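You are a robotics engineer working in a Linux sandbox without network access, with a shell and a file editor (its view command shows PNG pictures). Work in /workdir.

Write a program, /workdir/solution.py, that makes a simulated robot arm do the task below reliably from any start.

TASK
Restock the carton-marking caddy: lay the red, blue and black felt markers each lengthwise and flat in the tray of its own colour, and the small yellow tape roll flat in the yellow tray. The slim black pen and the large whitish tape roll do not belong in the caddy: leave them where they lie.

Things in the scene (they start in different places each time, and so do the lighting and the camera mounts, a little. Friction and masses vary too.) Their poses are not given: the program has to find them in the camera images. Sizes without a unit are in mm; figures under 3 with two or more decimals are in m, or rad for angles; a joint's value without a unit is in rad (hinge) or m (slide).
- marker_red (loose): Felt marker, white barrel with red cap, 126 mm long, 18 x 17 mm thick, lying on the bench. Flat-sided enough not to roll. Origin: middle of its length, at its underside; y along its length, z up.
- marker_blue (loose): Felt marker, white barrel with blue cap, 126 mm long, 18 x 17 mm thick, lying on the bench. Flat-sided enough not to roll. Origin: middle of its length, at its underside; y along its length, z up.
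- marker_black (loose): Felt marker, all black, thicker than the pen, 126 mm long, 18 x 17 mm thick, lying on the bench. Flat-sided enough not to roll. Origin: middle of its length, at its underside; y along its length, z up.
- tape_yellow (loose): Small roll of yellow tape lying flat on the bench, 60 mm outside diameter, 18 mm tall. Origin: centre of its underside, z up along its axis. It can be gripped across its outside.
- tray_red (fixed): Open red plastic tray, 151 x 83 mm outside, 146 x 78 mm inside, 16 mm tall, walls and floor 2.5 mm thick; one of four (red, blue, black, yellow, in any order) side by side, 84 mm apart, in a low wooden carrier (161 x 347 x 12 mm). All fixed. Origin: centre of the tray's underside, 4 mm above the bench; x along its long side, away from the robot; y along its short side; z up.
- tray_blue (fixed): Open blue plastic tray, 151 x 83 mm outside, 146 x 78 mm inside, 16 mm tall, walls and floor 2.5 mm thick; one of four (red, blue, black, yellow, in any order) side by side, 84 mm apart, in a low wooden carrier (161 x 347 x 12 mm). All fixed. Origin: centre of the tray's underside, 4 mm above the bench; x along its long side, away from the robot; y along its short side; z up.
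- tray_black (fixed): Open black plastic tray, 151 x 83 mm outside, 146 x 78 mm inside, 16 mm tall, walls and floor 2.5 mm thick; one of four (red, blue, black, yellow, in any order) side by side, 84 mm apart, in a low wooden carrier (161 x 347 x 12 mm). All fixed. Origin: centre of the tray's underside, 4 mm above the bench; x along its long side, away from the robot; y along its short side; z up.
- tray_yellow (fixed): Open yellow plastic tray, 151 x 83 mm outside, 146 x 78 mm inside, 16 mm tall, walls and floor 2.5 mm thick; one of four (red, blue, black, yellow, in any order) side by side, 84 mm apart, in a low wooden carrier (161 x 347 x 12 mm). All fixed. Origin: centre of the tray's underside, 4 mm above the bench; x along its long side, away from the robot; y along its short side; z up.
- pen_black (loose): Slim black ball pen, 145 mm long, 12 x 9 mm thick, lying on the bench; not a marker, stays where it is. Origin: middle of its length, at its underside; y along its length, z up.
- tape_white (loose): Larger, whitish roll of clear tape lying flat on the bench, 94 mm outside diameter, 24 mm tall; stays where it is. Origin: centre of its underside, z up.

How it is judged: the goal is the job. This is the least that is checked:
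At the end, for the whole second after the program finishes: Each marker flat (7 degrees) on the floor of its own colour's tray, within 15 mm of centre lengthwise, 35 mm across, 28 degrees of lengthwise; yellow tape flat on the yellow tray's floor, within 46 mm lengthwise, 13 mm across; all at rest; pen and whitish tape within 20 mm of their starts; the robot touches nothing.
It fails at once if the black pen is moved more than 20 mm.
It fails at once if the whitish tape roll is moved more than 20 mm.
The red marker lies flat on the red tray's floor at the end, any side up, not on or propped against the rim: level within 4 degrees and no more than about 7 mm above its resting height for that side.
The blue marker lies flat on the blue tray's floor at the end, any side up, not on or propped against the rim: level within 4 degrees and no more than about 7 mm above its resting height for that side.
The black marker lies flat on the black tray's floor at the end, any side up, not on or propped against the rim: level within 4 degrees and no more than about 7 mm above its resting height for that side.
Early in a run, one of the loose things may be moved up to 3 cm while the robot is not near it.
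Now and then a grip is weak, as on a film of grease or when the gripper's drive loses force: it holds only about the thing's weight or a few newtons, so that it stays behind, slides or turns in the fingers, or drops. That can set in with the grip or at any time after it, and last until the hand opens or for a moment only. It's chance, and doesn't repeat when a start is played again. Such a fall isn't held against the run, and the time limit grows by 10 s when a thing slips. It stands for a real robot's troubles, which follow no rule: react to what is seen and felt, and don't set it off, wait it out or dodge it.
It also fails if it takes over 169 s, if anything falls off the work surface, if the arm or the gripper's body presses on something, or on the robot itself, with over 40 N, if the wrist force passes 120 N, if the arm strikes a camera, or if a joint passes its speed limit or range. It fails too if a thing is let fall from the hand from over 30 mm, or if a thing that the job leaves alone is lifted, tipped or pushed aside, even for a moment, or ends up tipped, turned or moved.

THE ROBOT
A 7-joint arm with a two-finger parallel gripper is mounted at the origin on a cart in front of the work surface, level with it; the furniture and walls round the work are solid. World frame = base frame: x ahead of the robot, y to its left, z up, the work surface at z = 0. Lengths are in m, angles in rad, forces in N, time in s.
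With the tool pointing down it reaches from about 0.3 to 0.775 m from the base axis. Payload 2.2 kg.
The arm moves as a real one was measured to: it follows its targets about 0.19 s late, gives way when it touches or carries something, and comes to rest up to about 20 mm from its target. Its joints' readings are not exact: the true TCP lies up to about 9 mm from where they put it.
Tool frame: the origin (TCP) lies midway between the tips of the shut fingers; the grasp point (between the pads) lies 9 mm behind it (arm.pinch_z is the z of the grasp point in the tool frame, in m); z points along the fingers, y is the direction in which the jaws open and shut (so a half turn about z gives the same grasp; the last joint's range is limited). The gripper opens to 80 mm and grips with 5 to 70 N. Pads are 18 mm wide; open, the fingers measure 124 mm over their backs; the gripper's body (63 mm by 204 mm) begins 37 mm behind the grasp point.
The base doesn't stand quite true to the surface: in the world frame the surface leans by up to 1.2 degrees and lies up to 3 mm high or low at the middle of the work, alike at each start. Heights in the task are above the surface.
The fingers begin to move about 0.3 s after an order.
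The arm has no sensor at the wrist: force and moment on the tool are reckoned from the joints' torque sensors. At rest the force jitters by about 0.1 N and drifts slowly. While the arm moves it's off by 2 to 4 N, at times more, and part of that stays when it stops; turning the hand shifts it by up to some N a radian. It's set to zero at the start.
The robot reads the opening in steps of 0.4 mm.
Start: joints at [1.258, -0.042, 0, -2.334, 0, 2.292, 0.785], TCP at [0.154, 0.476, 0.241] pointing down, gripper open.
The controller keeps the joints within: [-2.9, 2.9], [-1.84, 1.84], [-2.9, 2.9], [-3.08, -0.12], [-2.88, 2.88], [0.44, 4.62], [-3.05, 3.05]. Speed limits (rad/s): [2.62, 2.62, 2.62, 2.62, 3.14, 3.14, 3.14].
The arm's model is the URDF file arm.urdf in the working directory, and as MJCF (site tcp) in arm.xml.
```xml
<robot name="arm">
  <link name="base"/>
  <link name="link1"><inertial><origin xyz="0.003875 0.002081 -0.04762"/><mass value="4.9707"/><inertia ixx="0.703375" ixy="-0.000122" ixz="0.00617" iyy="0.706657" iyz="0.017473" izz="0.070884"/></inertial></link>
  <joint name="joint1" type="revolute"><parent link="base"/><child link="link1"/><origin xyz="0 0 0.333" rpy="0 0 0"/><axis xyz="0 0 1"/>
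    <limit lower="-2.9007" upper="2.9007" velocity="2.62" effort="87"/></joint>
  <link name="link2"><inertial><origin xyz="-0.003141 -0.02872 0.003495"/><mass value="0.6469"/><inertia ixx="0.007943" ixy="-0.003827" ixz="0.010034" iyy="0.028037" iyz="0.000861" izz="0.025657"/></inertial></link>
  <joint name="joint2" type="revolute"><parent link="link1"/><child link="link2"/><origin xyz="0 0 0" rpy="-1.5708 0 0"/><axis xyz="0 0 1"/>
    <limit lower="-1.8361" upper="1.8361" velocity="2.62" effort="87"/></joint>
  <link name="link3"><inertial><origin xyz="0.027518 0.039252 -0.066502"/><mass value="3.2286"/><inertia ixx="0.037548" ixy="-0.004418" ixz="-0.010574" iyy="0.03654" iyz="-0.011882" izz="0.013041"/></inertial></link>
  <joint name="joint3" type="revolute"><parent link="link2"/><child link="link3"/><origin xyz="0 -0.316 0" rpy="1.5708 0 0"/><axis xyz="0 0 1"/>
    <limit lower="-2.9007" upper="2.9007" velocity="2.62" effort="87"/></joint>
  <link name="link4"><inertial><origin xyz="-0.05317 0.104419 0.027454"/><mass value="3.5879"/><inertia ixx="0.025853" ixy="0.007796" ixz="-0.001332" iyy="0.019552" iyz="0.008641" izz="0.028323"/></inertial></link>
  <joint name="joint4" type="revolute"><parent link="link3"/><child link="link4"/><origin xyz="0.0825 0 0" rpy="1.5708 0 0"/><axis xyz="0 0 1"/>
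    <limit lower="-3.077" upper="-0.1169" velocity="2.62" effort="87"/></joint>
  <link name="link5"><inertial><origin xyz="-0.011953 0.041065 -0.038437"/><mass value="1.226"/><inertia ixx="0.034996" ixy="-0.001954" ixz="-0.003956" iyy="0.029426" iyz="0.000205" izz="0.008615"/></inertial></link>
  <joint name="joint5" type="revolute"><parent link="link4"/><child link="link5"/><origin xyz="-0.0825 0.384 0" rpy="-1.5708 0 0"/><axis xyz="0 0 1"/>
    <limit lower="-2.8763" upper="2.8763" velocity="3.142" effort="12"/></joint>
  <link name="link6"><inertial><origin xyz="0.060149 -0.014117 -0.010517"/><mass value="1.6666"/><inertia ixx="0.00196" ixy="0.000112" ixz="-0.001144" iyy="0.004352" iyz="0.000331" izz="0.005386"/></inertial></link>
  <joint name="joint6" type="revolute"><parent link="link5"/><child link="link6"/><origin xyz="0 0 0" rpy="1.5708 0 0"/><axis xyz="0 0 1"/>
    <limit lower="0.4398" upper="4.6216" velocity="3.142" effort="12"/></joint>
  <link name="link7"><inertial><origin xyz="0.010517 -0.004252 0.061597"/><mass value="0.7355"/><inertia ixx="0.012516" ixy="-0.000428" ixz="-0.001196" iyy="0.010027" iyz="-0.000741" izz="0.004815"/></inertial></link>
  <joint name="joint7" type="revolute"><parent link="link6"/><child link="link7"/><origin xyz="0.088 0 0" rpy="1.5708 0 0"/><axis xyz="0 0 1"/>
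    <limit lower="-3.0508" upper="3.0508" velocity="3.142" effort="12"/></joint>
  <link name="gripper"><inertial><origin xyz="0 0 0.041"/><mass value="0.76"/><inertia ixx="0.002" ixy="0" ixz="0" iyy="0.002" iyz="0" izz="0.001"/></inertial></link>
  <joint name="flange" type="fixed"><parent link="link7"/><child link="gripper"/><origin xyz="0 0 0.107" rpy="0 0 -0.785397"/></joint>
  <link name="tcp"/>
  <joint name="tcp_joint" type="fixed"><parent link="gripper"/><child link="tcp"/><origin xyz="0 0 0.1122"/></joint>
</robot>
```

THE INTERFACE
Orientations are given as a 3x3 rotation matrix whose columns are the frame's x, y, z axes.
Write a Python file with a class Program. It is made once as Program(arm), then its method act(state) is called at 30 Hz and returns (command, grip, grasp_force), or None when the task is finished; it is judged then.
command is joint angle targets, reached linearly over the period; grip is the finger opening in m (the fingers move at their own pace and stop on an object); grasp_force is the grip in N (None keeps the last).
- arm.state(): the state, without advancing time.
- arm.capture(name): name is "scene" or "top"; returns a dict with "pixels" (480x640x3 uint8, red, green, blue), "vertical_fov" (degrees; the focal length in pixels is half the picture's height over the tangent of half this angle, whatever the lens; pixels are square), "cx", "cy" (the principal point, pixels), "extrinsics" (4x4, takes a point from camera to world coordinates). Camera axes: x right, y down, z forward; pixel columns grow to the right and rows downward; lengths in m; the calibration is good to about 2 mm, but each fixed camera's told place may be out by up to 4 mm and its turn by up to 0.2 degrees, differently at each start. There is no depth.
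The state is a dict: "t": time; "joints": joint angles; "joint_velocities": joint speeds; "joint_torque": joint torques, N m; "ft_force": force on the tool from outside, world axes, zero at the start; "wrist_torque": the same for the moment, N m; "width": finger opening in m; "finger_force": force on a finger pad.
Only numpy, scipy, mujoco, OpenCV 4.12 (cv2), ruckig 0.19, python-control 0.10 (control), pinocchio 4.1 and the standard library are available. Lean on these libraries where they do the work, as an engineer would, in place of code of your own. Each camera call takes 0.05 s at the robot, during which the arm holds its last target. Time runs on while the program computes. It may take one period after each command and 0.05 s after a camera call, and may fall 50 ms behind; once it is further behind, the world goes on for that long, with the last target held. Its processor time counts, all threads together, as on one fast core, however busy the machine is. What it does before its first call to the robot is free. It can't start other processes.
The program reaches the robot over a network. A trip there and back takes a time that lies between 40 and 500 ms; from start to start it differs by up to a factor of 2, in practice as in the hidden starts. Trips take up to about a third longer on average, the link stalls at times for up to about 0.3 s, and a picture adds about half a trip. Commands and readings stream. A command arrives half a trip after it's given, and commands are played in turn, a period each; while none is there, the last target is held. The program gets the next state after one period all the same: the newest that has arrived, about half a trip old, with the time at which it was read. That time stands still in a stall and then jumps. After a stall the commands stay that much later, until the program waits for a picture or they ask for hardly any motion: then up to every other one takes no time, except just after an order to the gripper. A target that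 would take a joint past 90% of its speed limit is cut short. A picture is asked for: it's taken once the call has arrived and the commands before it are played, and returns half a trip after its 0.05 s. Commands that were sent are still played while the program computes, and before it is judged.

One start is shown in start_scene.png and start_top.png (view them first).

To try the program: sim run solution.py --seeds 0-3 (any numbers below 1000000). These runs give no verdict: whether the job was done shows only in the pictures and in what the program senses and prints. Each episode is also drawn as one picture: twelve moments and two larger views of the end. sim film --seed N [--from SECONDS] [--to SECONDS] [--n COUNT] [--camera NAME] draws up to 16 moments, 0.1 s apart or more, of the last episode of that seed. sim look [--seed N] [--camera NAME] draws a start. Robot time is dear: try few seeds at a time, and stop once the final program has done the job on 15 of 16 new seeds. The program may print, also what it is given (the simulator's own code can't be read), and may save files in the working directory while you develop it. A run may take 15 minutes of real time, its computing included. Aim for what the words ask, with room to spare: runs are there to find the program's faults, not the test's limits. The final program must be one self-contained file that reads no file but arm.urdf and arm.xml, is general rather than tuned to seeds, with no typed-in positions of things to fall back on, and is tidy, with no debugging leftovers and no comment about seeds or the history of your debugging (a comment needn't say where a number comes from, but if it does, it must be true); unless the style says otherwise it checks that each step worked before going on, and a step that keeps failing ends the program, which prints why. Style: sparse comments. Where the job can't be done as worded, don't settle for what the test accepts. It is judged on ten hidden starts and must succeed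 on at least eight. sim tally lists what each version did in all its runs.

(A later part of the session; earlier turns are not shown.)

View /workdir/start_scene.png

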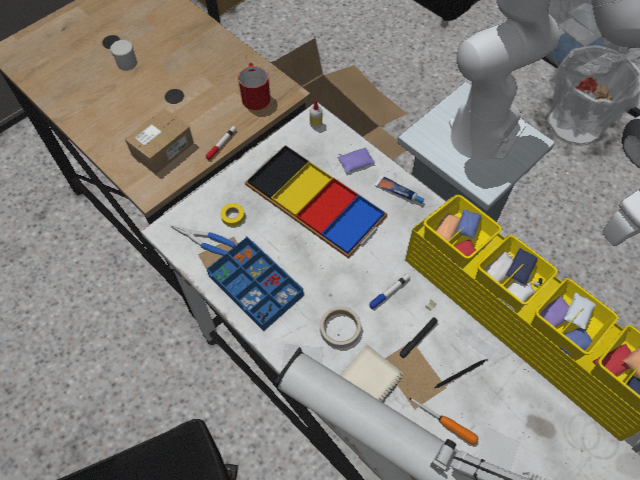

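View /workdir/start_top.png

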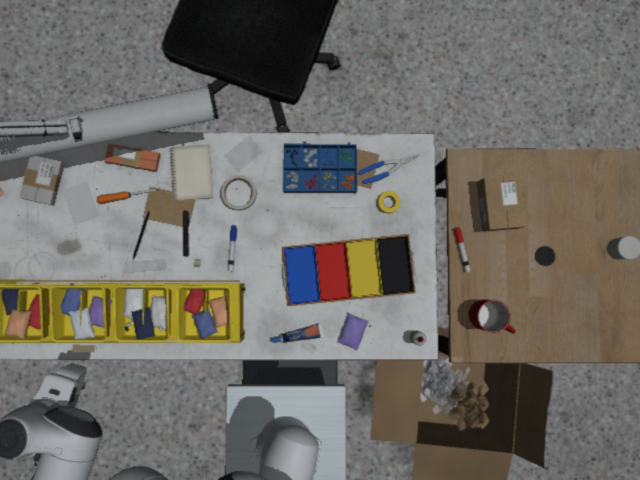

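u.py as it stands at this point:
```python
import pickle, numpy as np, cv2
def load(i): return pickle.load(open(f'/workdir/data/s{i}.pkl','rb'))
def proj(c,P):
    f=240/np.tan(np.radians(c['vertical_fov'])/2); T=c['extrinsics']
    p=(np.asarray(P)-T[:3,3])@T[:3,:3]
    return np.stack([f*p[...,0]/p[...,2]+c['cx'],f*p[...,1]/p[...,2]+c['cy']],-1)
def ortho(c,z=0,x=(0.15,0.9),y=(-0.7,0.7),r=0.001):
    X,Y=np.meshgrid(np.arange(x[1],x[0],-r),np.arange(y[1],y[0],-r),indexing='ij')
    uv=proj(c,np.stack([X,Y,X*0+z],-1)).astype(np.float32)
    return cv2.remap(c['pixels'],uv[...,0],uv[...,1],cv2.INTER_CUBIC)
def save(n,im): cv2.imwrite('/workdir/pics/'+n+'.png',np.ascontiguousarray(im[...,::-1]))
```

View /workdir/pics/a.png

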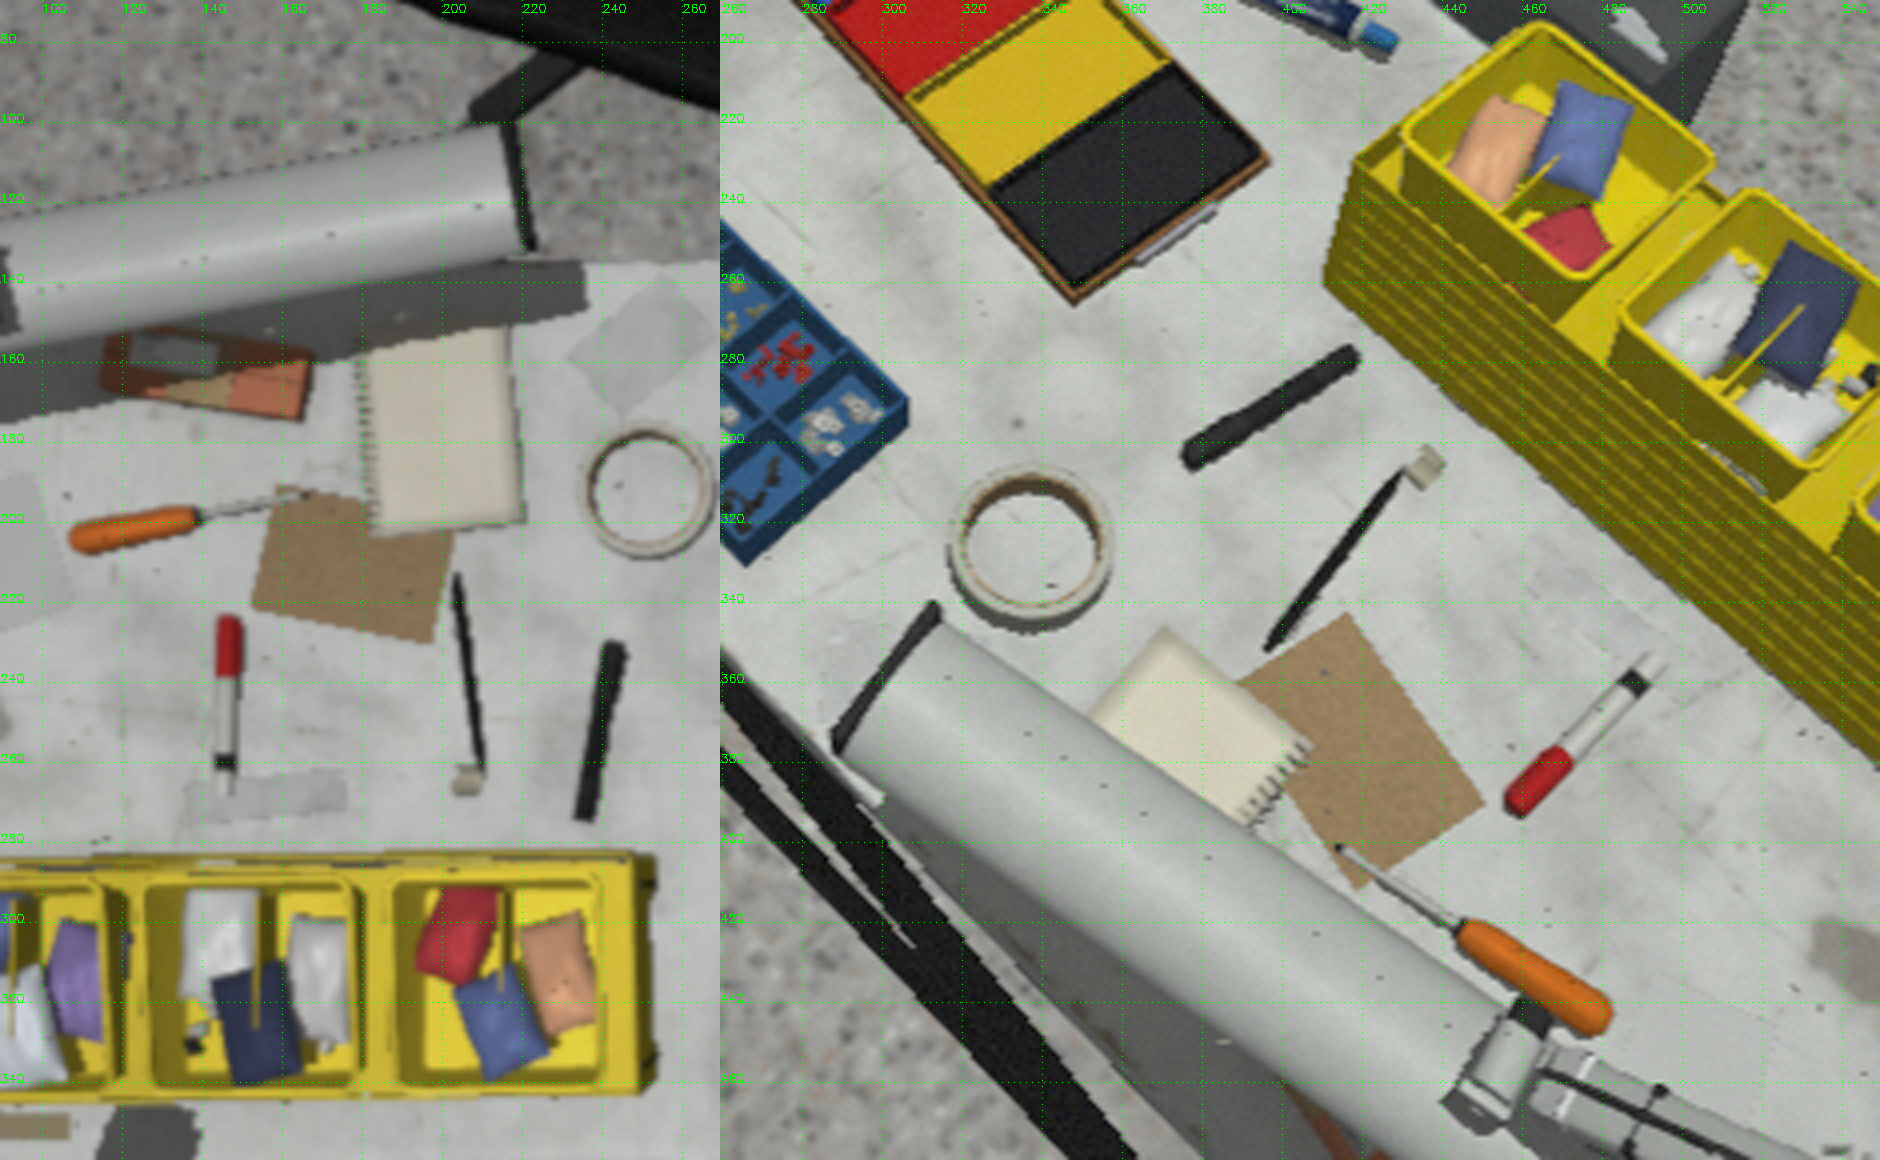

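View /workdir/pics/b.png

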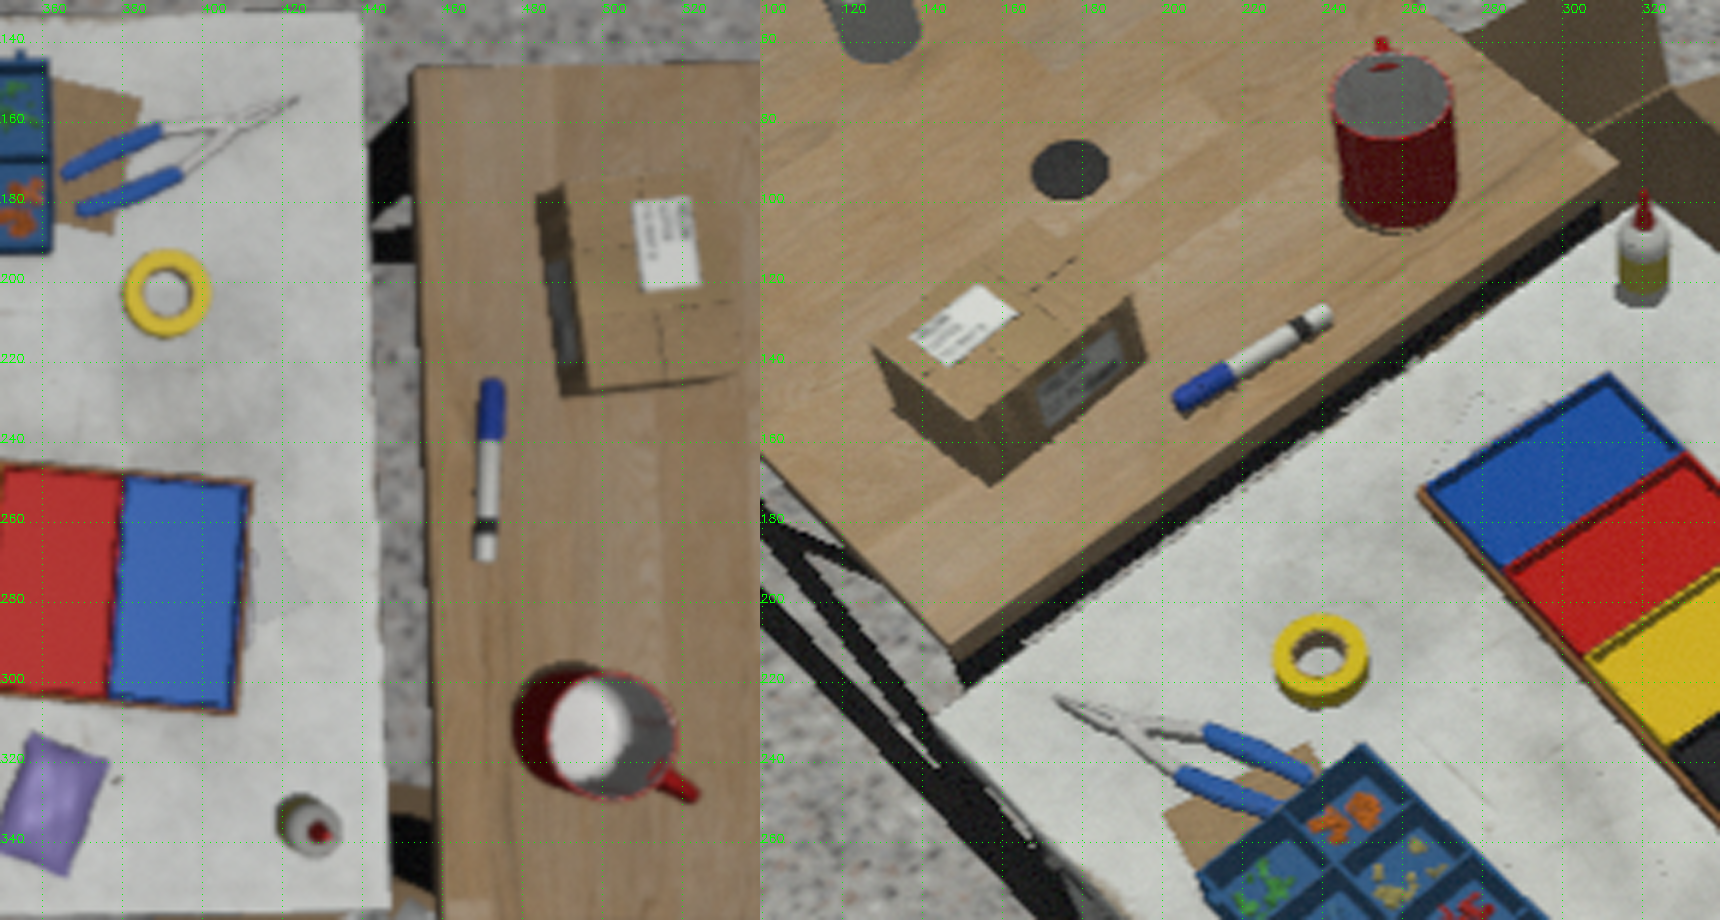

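```bash
cd /workdir; cat >> u.py <<'E'
def ray(c,uv):
    f=240/np.tan(np.radians(c['vertical_fov'])/2); T=c['extrinsics']
    d=T[:3,:3]@np.array([(uv[0]-c['cx'])/f,(uv[1]-c['cy'])/f,1]); return T[:3,3],d/np.linalg.norm(d)
def tri(d,a,b):
    A=0;B=0;R=[ray(d['top'],a),ray(d['scene'],b)]
    for o,v in R: M=np.eye(3)-np.outer(v,v);A=A+M;B=B+M@o
    p=np.linalg.solve(A,B); return p.round(4), round(np.linalg.norm(np.cross(p-R[0][0],R[0][1])),4)
E
python3 -c "
from u import *
d=load(0)
for n,a,b in [('racktop',(248,283),(418.5,229)),('bin corner',(188,290),(474,259)),('bin corner2',(239,290),(430,222)),('lamp near',(222,131),(313,340)),('lamp far',(215,101),(288,377)),('box bot near',(489.5,228.5),(196,139.5)),('box top near',(496,227),(192,123)),('box top far',(490,175.5),(153,154.5)),('box bot far',(483,179),(157.5,171)),('mug',(502,313),(257.5,73)),('glue',(429,337.5),(320.5,97)),('card1',(152,221.5),(450.5,390)),('card2',(197.5,230),(416,342.5)),('bench corner',(440,135),(143,228)),('wood corner',(453,147),(148,210.5)),('bluebox',(362,192.5),(250,235.5)),('caddy',(412,249.5),(264,172.5)),('caddy',(408,307.5),(311.5,143))]: print(n,*tri(d,a,b))
"; python3 -c "import mujoco,pinocchio;print(mujoco.__version__)"
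```

```text
racktop [0.4258 0.1065 0.1435] 0.0019
bin corner [0.4116 0.2476 0.1769] 0.0001
bin corner2 [0.4102 0.1227 0.1758] 0.0002
lamp near [0.7932 0.155  0.2248] 0.0012
lamp far [0.8724 0.1731 0.2128] 0.0027
box bot near [ 0.5695 -0.5432 -0.0171] 0.0006
box top near [ 0.5678 -0.5421  0.0519] 0.0017
box top far [ 0.7044 -0.5299  0.0534] 0.0002
box bot far [ 0.708  -0.5305 -0.0167] 0.0008
mug [ 0.3418 -0.5404  0.0755] 0.0005
glue [ 0.2841 -0.3506  0.0907] 0.0015
card1 [0.6009 0.3887 0.0017] 0.0007
card2 [0.575  0.2628 0.0019] 0.0002
bench corner [ 0.8371 -0.4176 -0.0217] 0.0024
wood corner [ 0.7995 -0.4502 -0.0177] 0.0
bluebox [ 0.6705 -0.193   0.0255] 0.0029
caddy [ 0.5135 -0.3263 -0.0024] 0.0003
caddy [ 0.3559 -0.3115 -0.0039] 0.0003
3.10.0
```

```bash
cd /workdir; cat > probe.py <<'E'
import pickle, time, numpy as np, mujoco
from scipy.spatial.transform import Rotation as Rot
M=mujoco.MjModel.from_xml_path('arm.xml'); D=mujoco.MjData(M)
def fk(q):
    D.qpos[:]=q; mujoco.mj_kinematics(M,D); return D.site_xpos[0].copy(), D.site_xmat[0].reshape(3,3).copy()
def down(yaw): return Rot.from_euler('z',yaw).as_matrix()@np.diag([1.,-1,-1])
def ik(p,R,q):
    q=q.copy(); J=np.zeros((6,7))
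    for i in range(20):
        a,B=fk(q); e=np.r_[p-a,Rot.from_matrix(R@B.T).as_rotvec()]
        if np.abs(e).max()<1e-5: break
        mujoco.mj_comPos(M,D); mujoco.mj_jacSite(M,D,J[:3],J[3:],0)
        k=[0,1,3,4,5,6]; q[k]+=np.linalg.solve(J[:,k],e)
    return q
class Program:
    def __init__(s,arm): s.arm=arm; s.g=None; s.log=[]; s.pics=[]; s.w=0.08
    def act(s,st):
        s.st=st
        if s.g is None:
            s.q=st['joints'].copy(); s.p,R=fk(s.q); s.yaw=np.arctan2(R[1,0],R[0,0]); s.g=s.main()
        try: next(s.g)
        except StopIteration:
            pickle.dump((s.log,s.pics),open('/workdir/data/probe.pkl','wb')); return None
        s.log.append((st,s.q.copy(),s.w)); return s.q,s.w,20
    def move(s,p,yaw,T):
        p0,y0=s.p,s.yaw; n=int(T*30)
        for i in range(1,n+1):
            u=i/n; u=u**3*(10-15*u+6*u*u); s.p=p0+(np.array(p)-p0)*u; s.yaw=y0+(yaw-y0)*u
            s.q=ik(s.p,down(s.yaw),s.q); yield
    def wait(s,T):
        for i in range(int(T*30)): yield
    def pic(s):
        yield from s.wait(1.5)
        s.pics.append(dict(top=s.arm.capture('top'),scene=s.arm.capture('scene'),st=s.arm.state()))
        print(s.p.round(4),((fk(s.st['joints'])[0]-s.p)*1000).round(1),(s.st['joints']-s.q).round(4),s.st['ft_force'].round(1))
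    def main(s):
        print(s.yaw)
        yield from s.move([.25,.45,.30],s.yaw,1.2)
        yield from s.move([.55,.3,.28],0,2.)
        yield from s.move([.55,.3,.08],0,1.5); yield from s.pic()
        s.w=0
        yield from s.move([.55,.3,.06],0,1); yield from s.pic()
        yield from s.move([.55,.3,.15],0,1)
        yield from s.move([.55,-.1,.15],0,2);s.w=.018
        yield from s.move([.45,-.15,.06],0,1.5); yield from s.pic()
        yield from s.move([.455,-.15,.06],0,.5); yield from s.pic()
        s.w=.06
        yield from s.move([.45,-.15,.06],-1.57,2); yield from s.pic()
        s.w=.08
        yield from s.move([.45,-.15,.15],0,2)
        yield from s.move([.52,-.48,.12],0,2); yield from s.pic()
        yield from s.move([.64,-.27,.08],0,2); yield from s.pic()
        yield from s.move([.66,.11,.08],0,2); yield from s.pic()
E
sim run probe.py --seeds 0; python3 -c "
from u import *
log,pics=pickle.load(open('data/probe.pkl','rb'))
from probe import fk
out=[]
for p in pics:
    r=[]
    for c in ('top','scene'):
        P=fk(p['st']['joints'])[0]; uv=proj(p[c],P)
        im=cv2.getRectSubPix(p[c]['pixels'],(120,120),tuple(uv.astype(float))); im=cv2.resize(im,None,fx=4,fy=4,interpolation=cv2.INTER_CUBIC); cv2.circle(im,(240,240),2,(0,255,0),-1); r.append(im)
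    out.append(np.hstack(r))
save('a',np.vstack([np.hstack(out[i:i+2]) for i in range(0,8,2)]))
"; python3 -c "import matplotlib"
```

View /workdir/pics/a.png

```text
seed 0: ran (41.58 s)
  peaks (forces smoothed over 0.04 s; joint_speed as a share of its limit): {'wrist_N': 1.7, 'joint_speed': 0.46}
  printed:
    1.2579861253849527
    [0.55 0.3  0.08] [-3.7 -3.6 -5.4] [ 0.0159  0.0044 -0.017  -0.0058  0.0001 -0.005  -0.021 ] [ 2.4 -4.1 -1.3]
    [0.55 0.3  0.06] [-5.  -4.4 -2.9] [ 0.0159 -0.0038 -0.0171 -0.0127  0.0001 -0.006  -0.0209] [ 2.9 -4.2  0.3]
    [ 0.45 -0.15  0.06] [-0.1  2.  -2.2] [ 0.026   0.0072 -0.0196  0.0083  0.0001 -0.0153  0.0254] [ 3.  -5.1 -0.4]
    [ 0.455 -0.15   0.06 ] [-4.9  2.1 -2.1] [ 0.0227 -0.0015 -0.0193 -0.0075  0.0001 -0.0076  0.0221] [ 3.2 -5.3 -0.5]
    [ 0.45 -0.15  0.06] [-0.5  0.7 -2.2] [ 0.0228  0.0071 -0.0193  0.0081  0.0001 -0.0147 -0.0192] [-0.2 -9.3 -0.9]
    [ 0.52 -0.48  0.12] [-2.6  2.8 -4.9] [ 0.0187 -0.011  -0.0191 -0.0371  0.0001  0.0396  0.0233] [ 3.1 -3.7 -1.6]
    [ 0.64 -0.27  0.08] [-6.4  2.3 -2.7] [-0.     -0.0076 -0.0005 -0.0185  0.0001 -0.0036 -0.0222] [ 3.5 -3.7 -1.1]
    [0.66 0.11 0.08] [-4.9 -0.4 -5.7] [-0.0022 -0.0011  0.0027 -0.0194  0.0001  0.0164 -0.0218] [ 3.9 -4.4 -1.4]
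seed 0 drawn, picture: /workdir/pics/film_20_0.png
1 run
```

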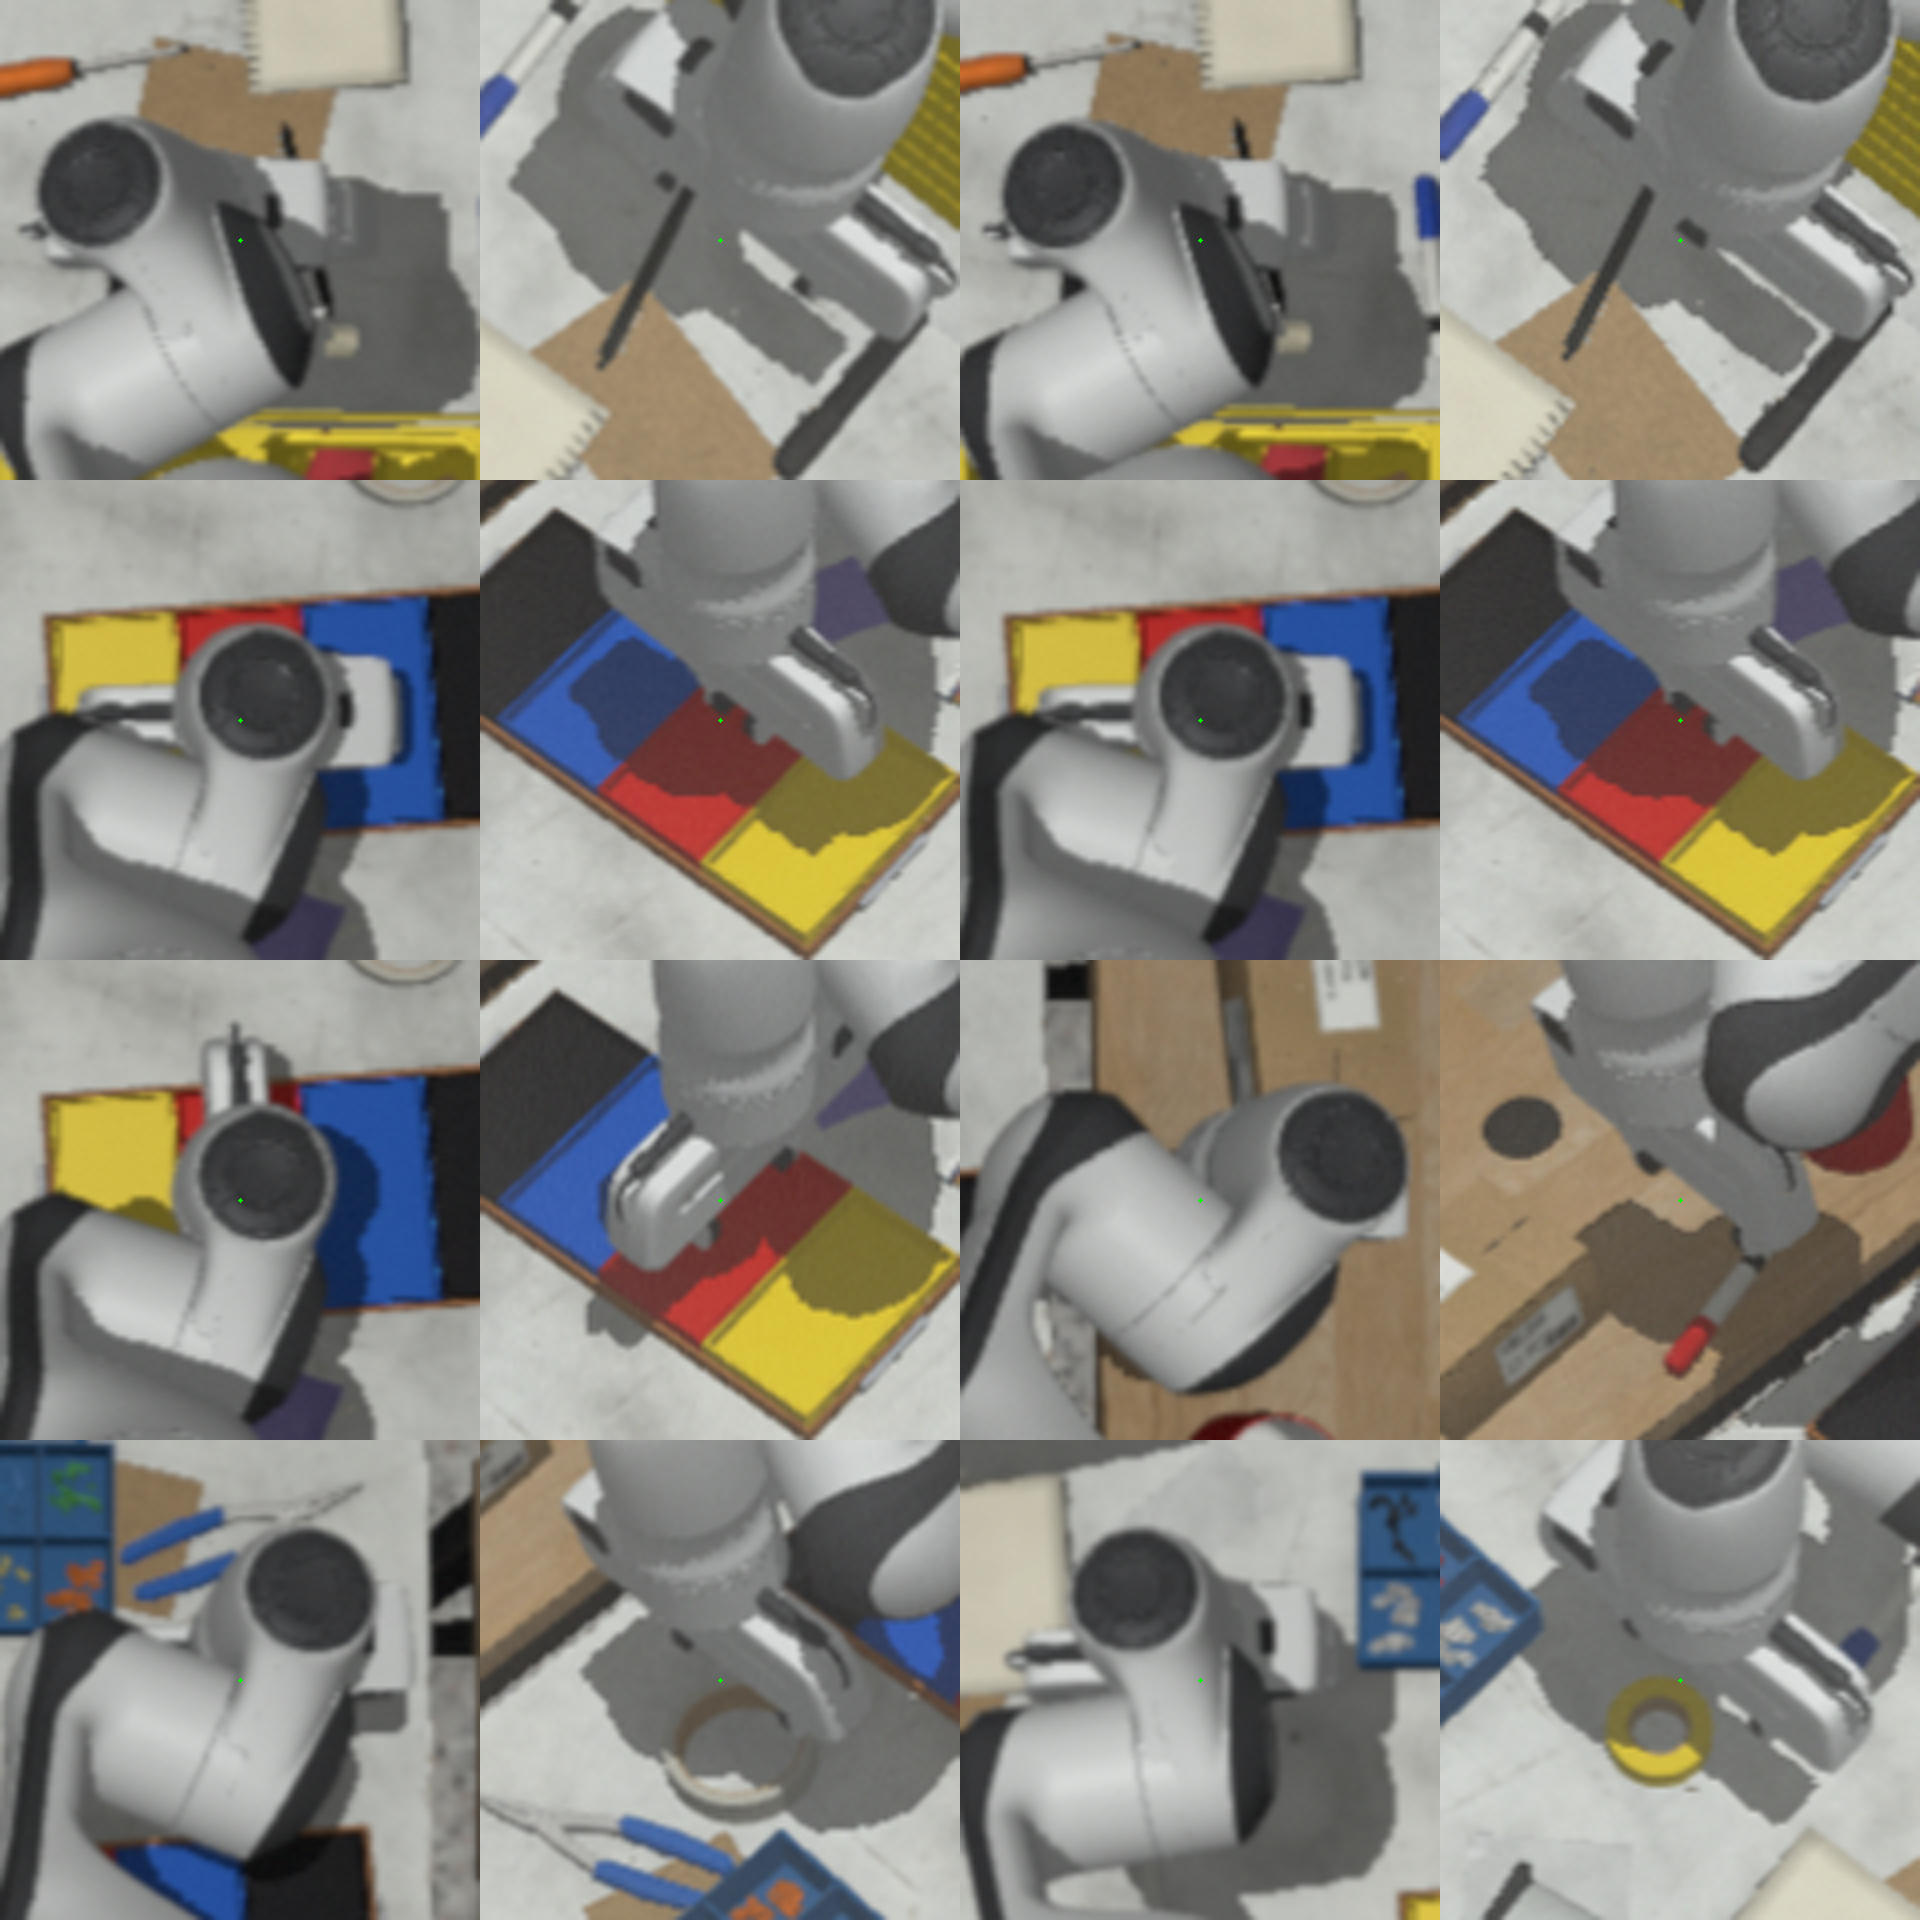

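```bash
cd /workdir; cat > plot.py <<'E'
import pickle,numpy as np,matplotlib; matplotlib.use('Agg'); import matplotlib.pyplot as plt
from probe import fk
log,pics=pickle.load(open('data/probe.pkl','rb'))
t=np.array([l[0]['t'] for l in log]);q=np.array([l[0]['joints'] for l in log]);c=np.array([l[1] for l in log])
f,a=plt.subplots(10,1,figsize=(18,18))
for j in range(7): a[j].plot(t,q[:,j]-c[:,j],'.-',ms=2); a[j].plot(t,np.clip(np.gradient(c[:,j])*3,-.06,.06)); a[j].set_ylim(-.07,.07);a[j].grid()
a[7].plot(t,[l[0]['ft_force'] for l in log]);a[7].grid()
a[8].plot(t,[l[0]['width'] for l in log]);a[8].plot(t,[l[2] for l in log]);a[8].plot(t,[l[0]['finger_force']/200 for l in log])
a[9].plot(t,[fk(x)[0][2] for x in q]);a[9].plot(t,[fk(x)[0][2] for x in c])
plt.tight_layout();plt.savefig('pics/b.png')
E
python3 plot.py
```

View /workdir/pics/b.png

View /workdir/pics/film_20_0.png

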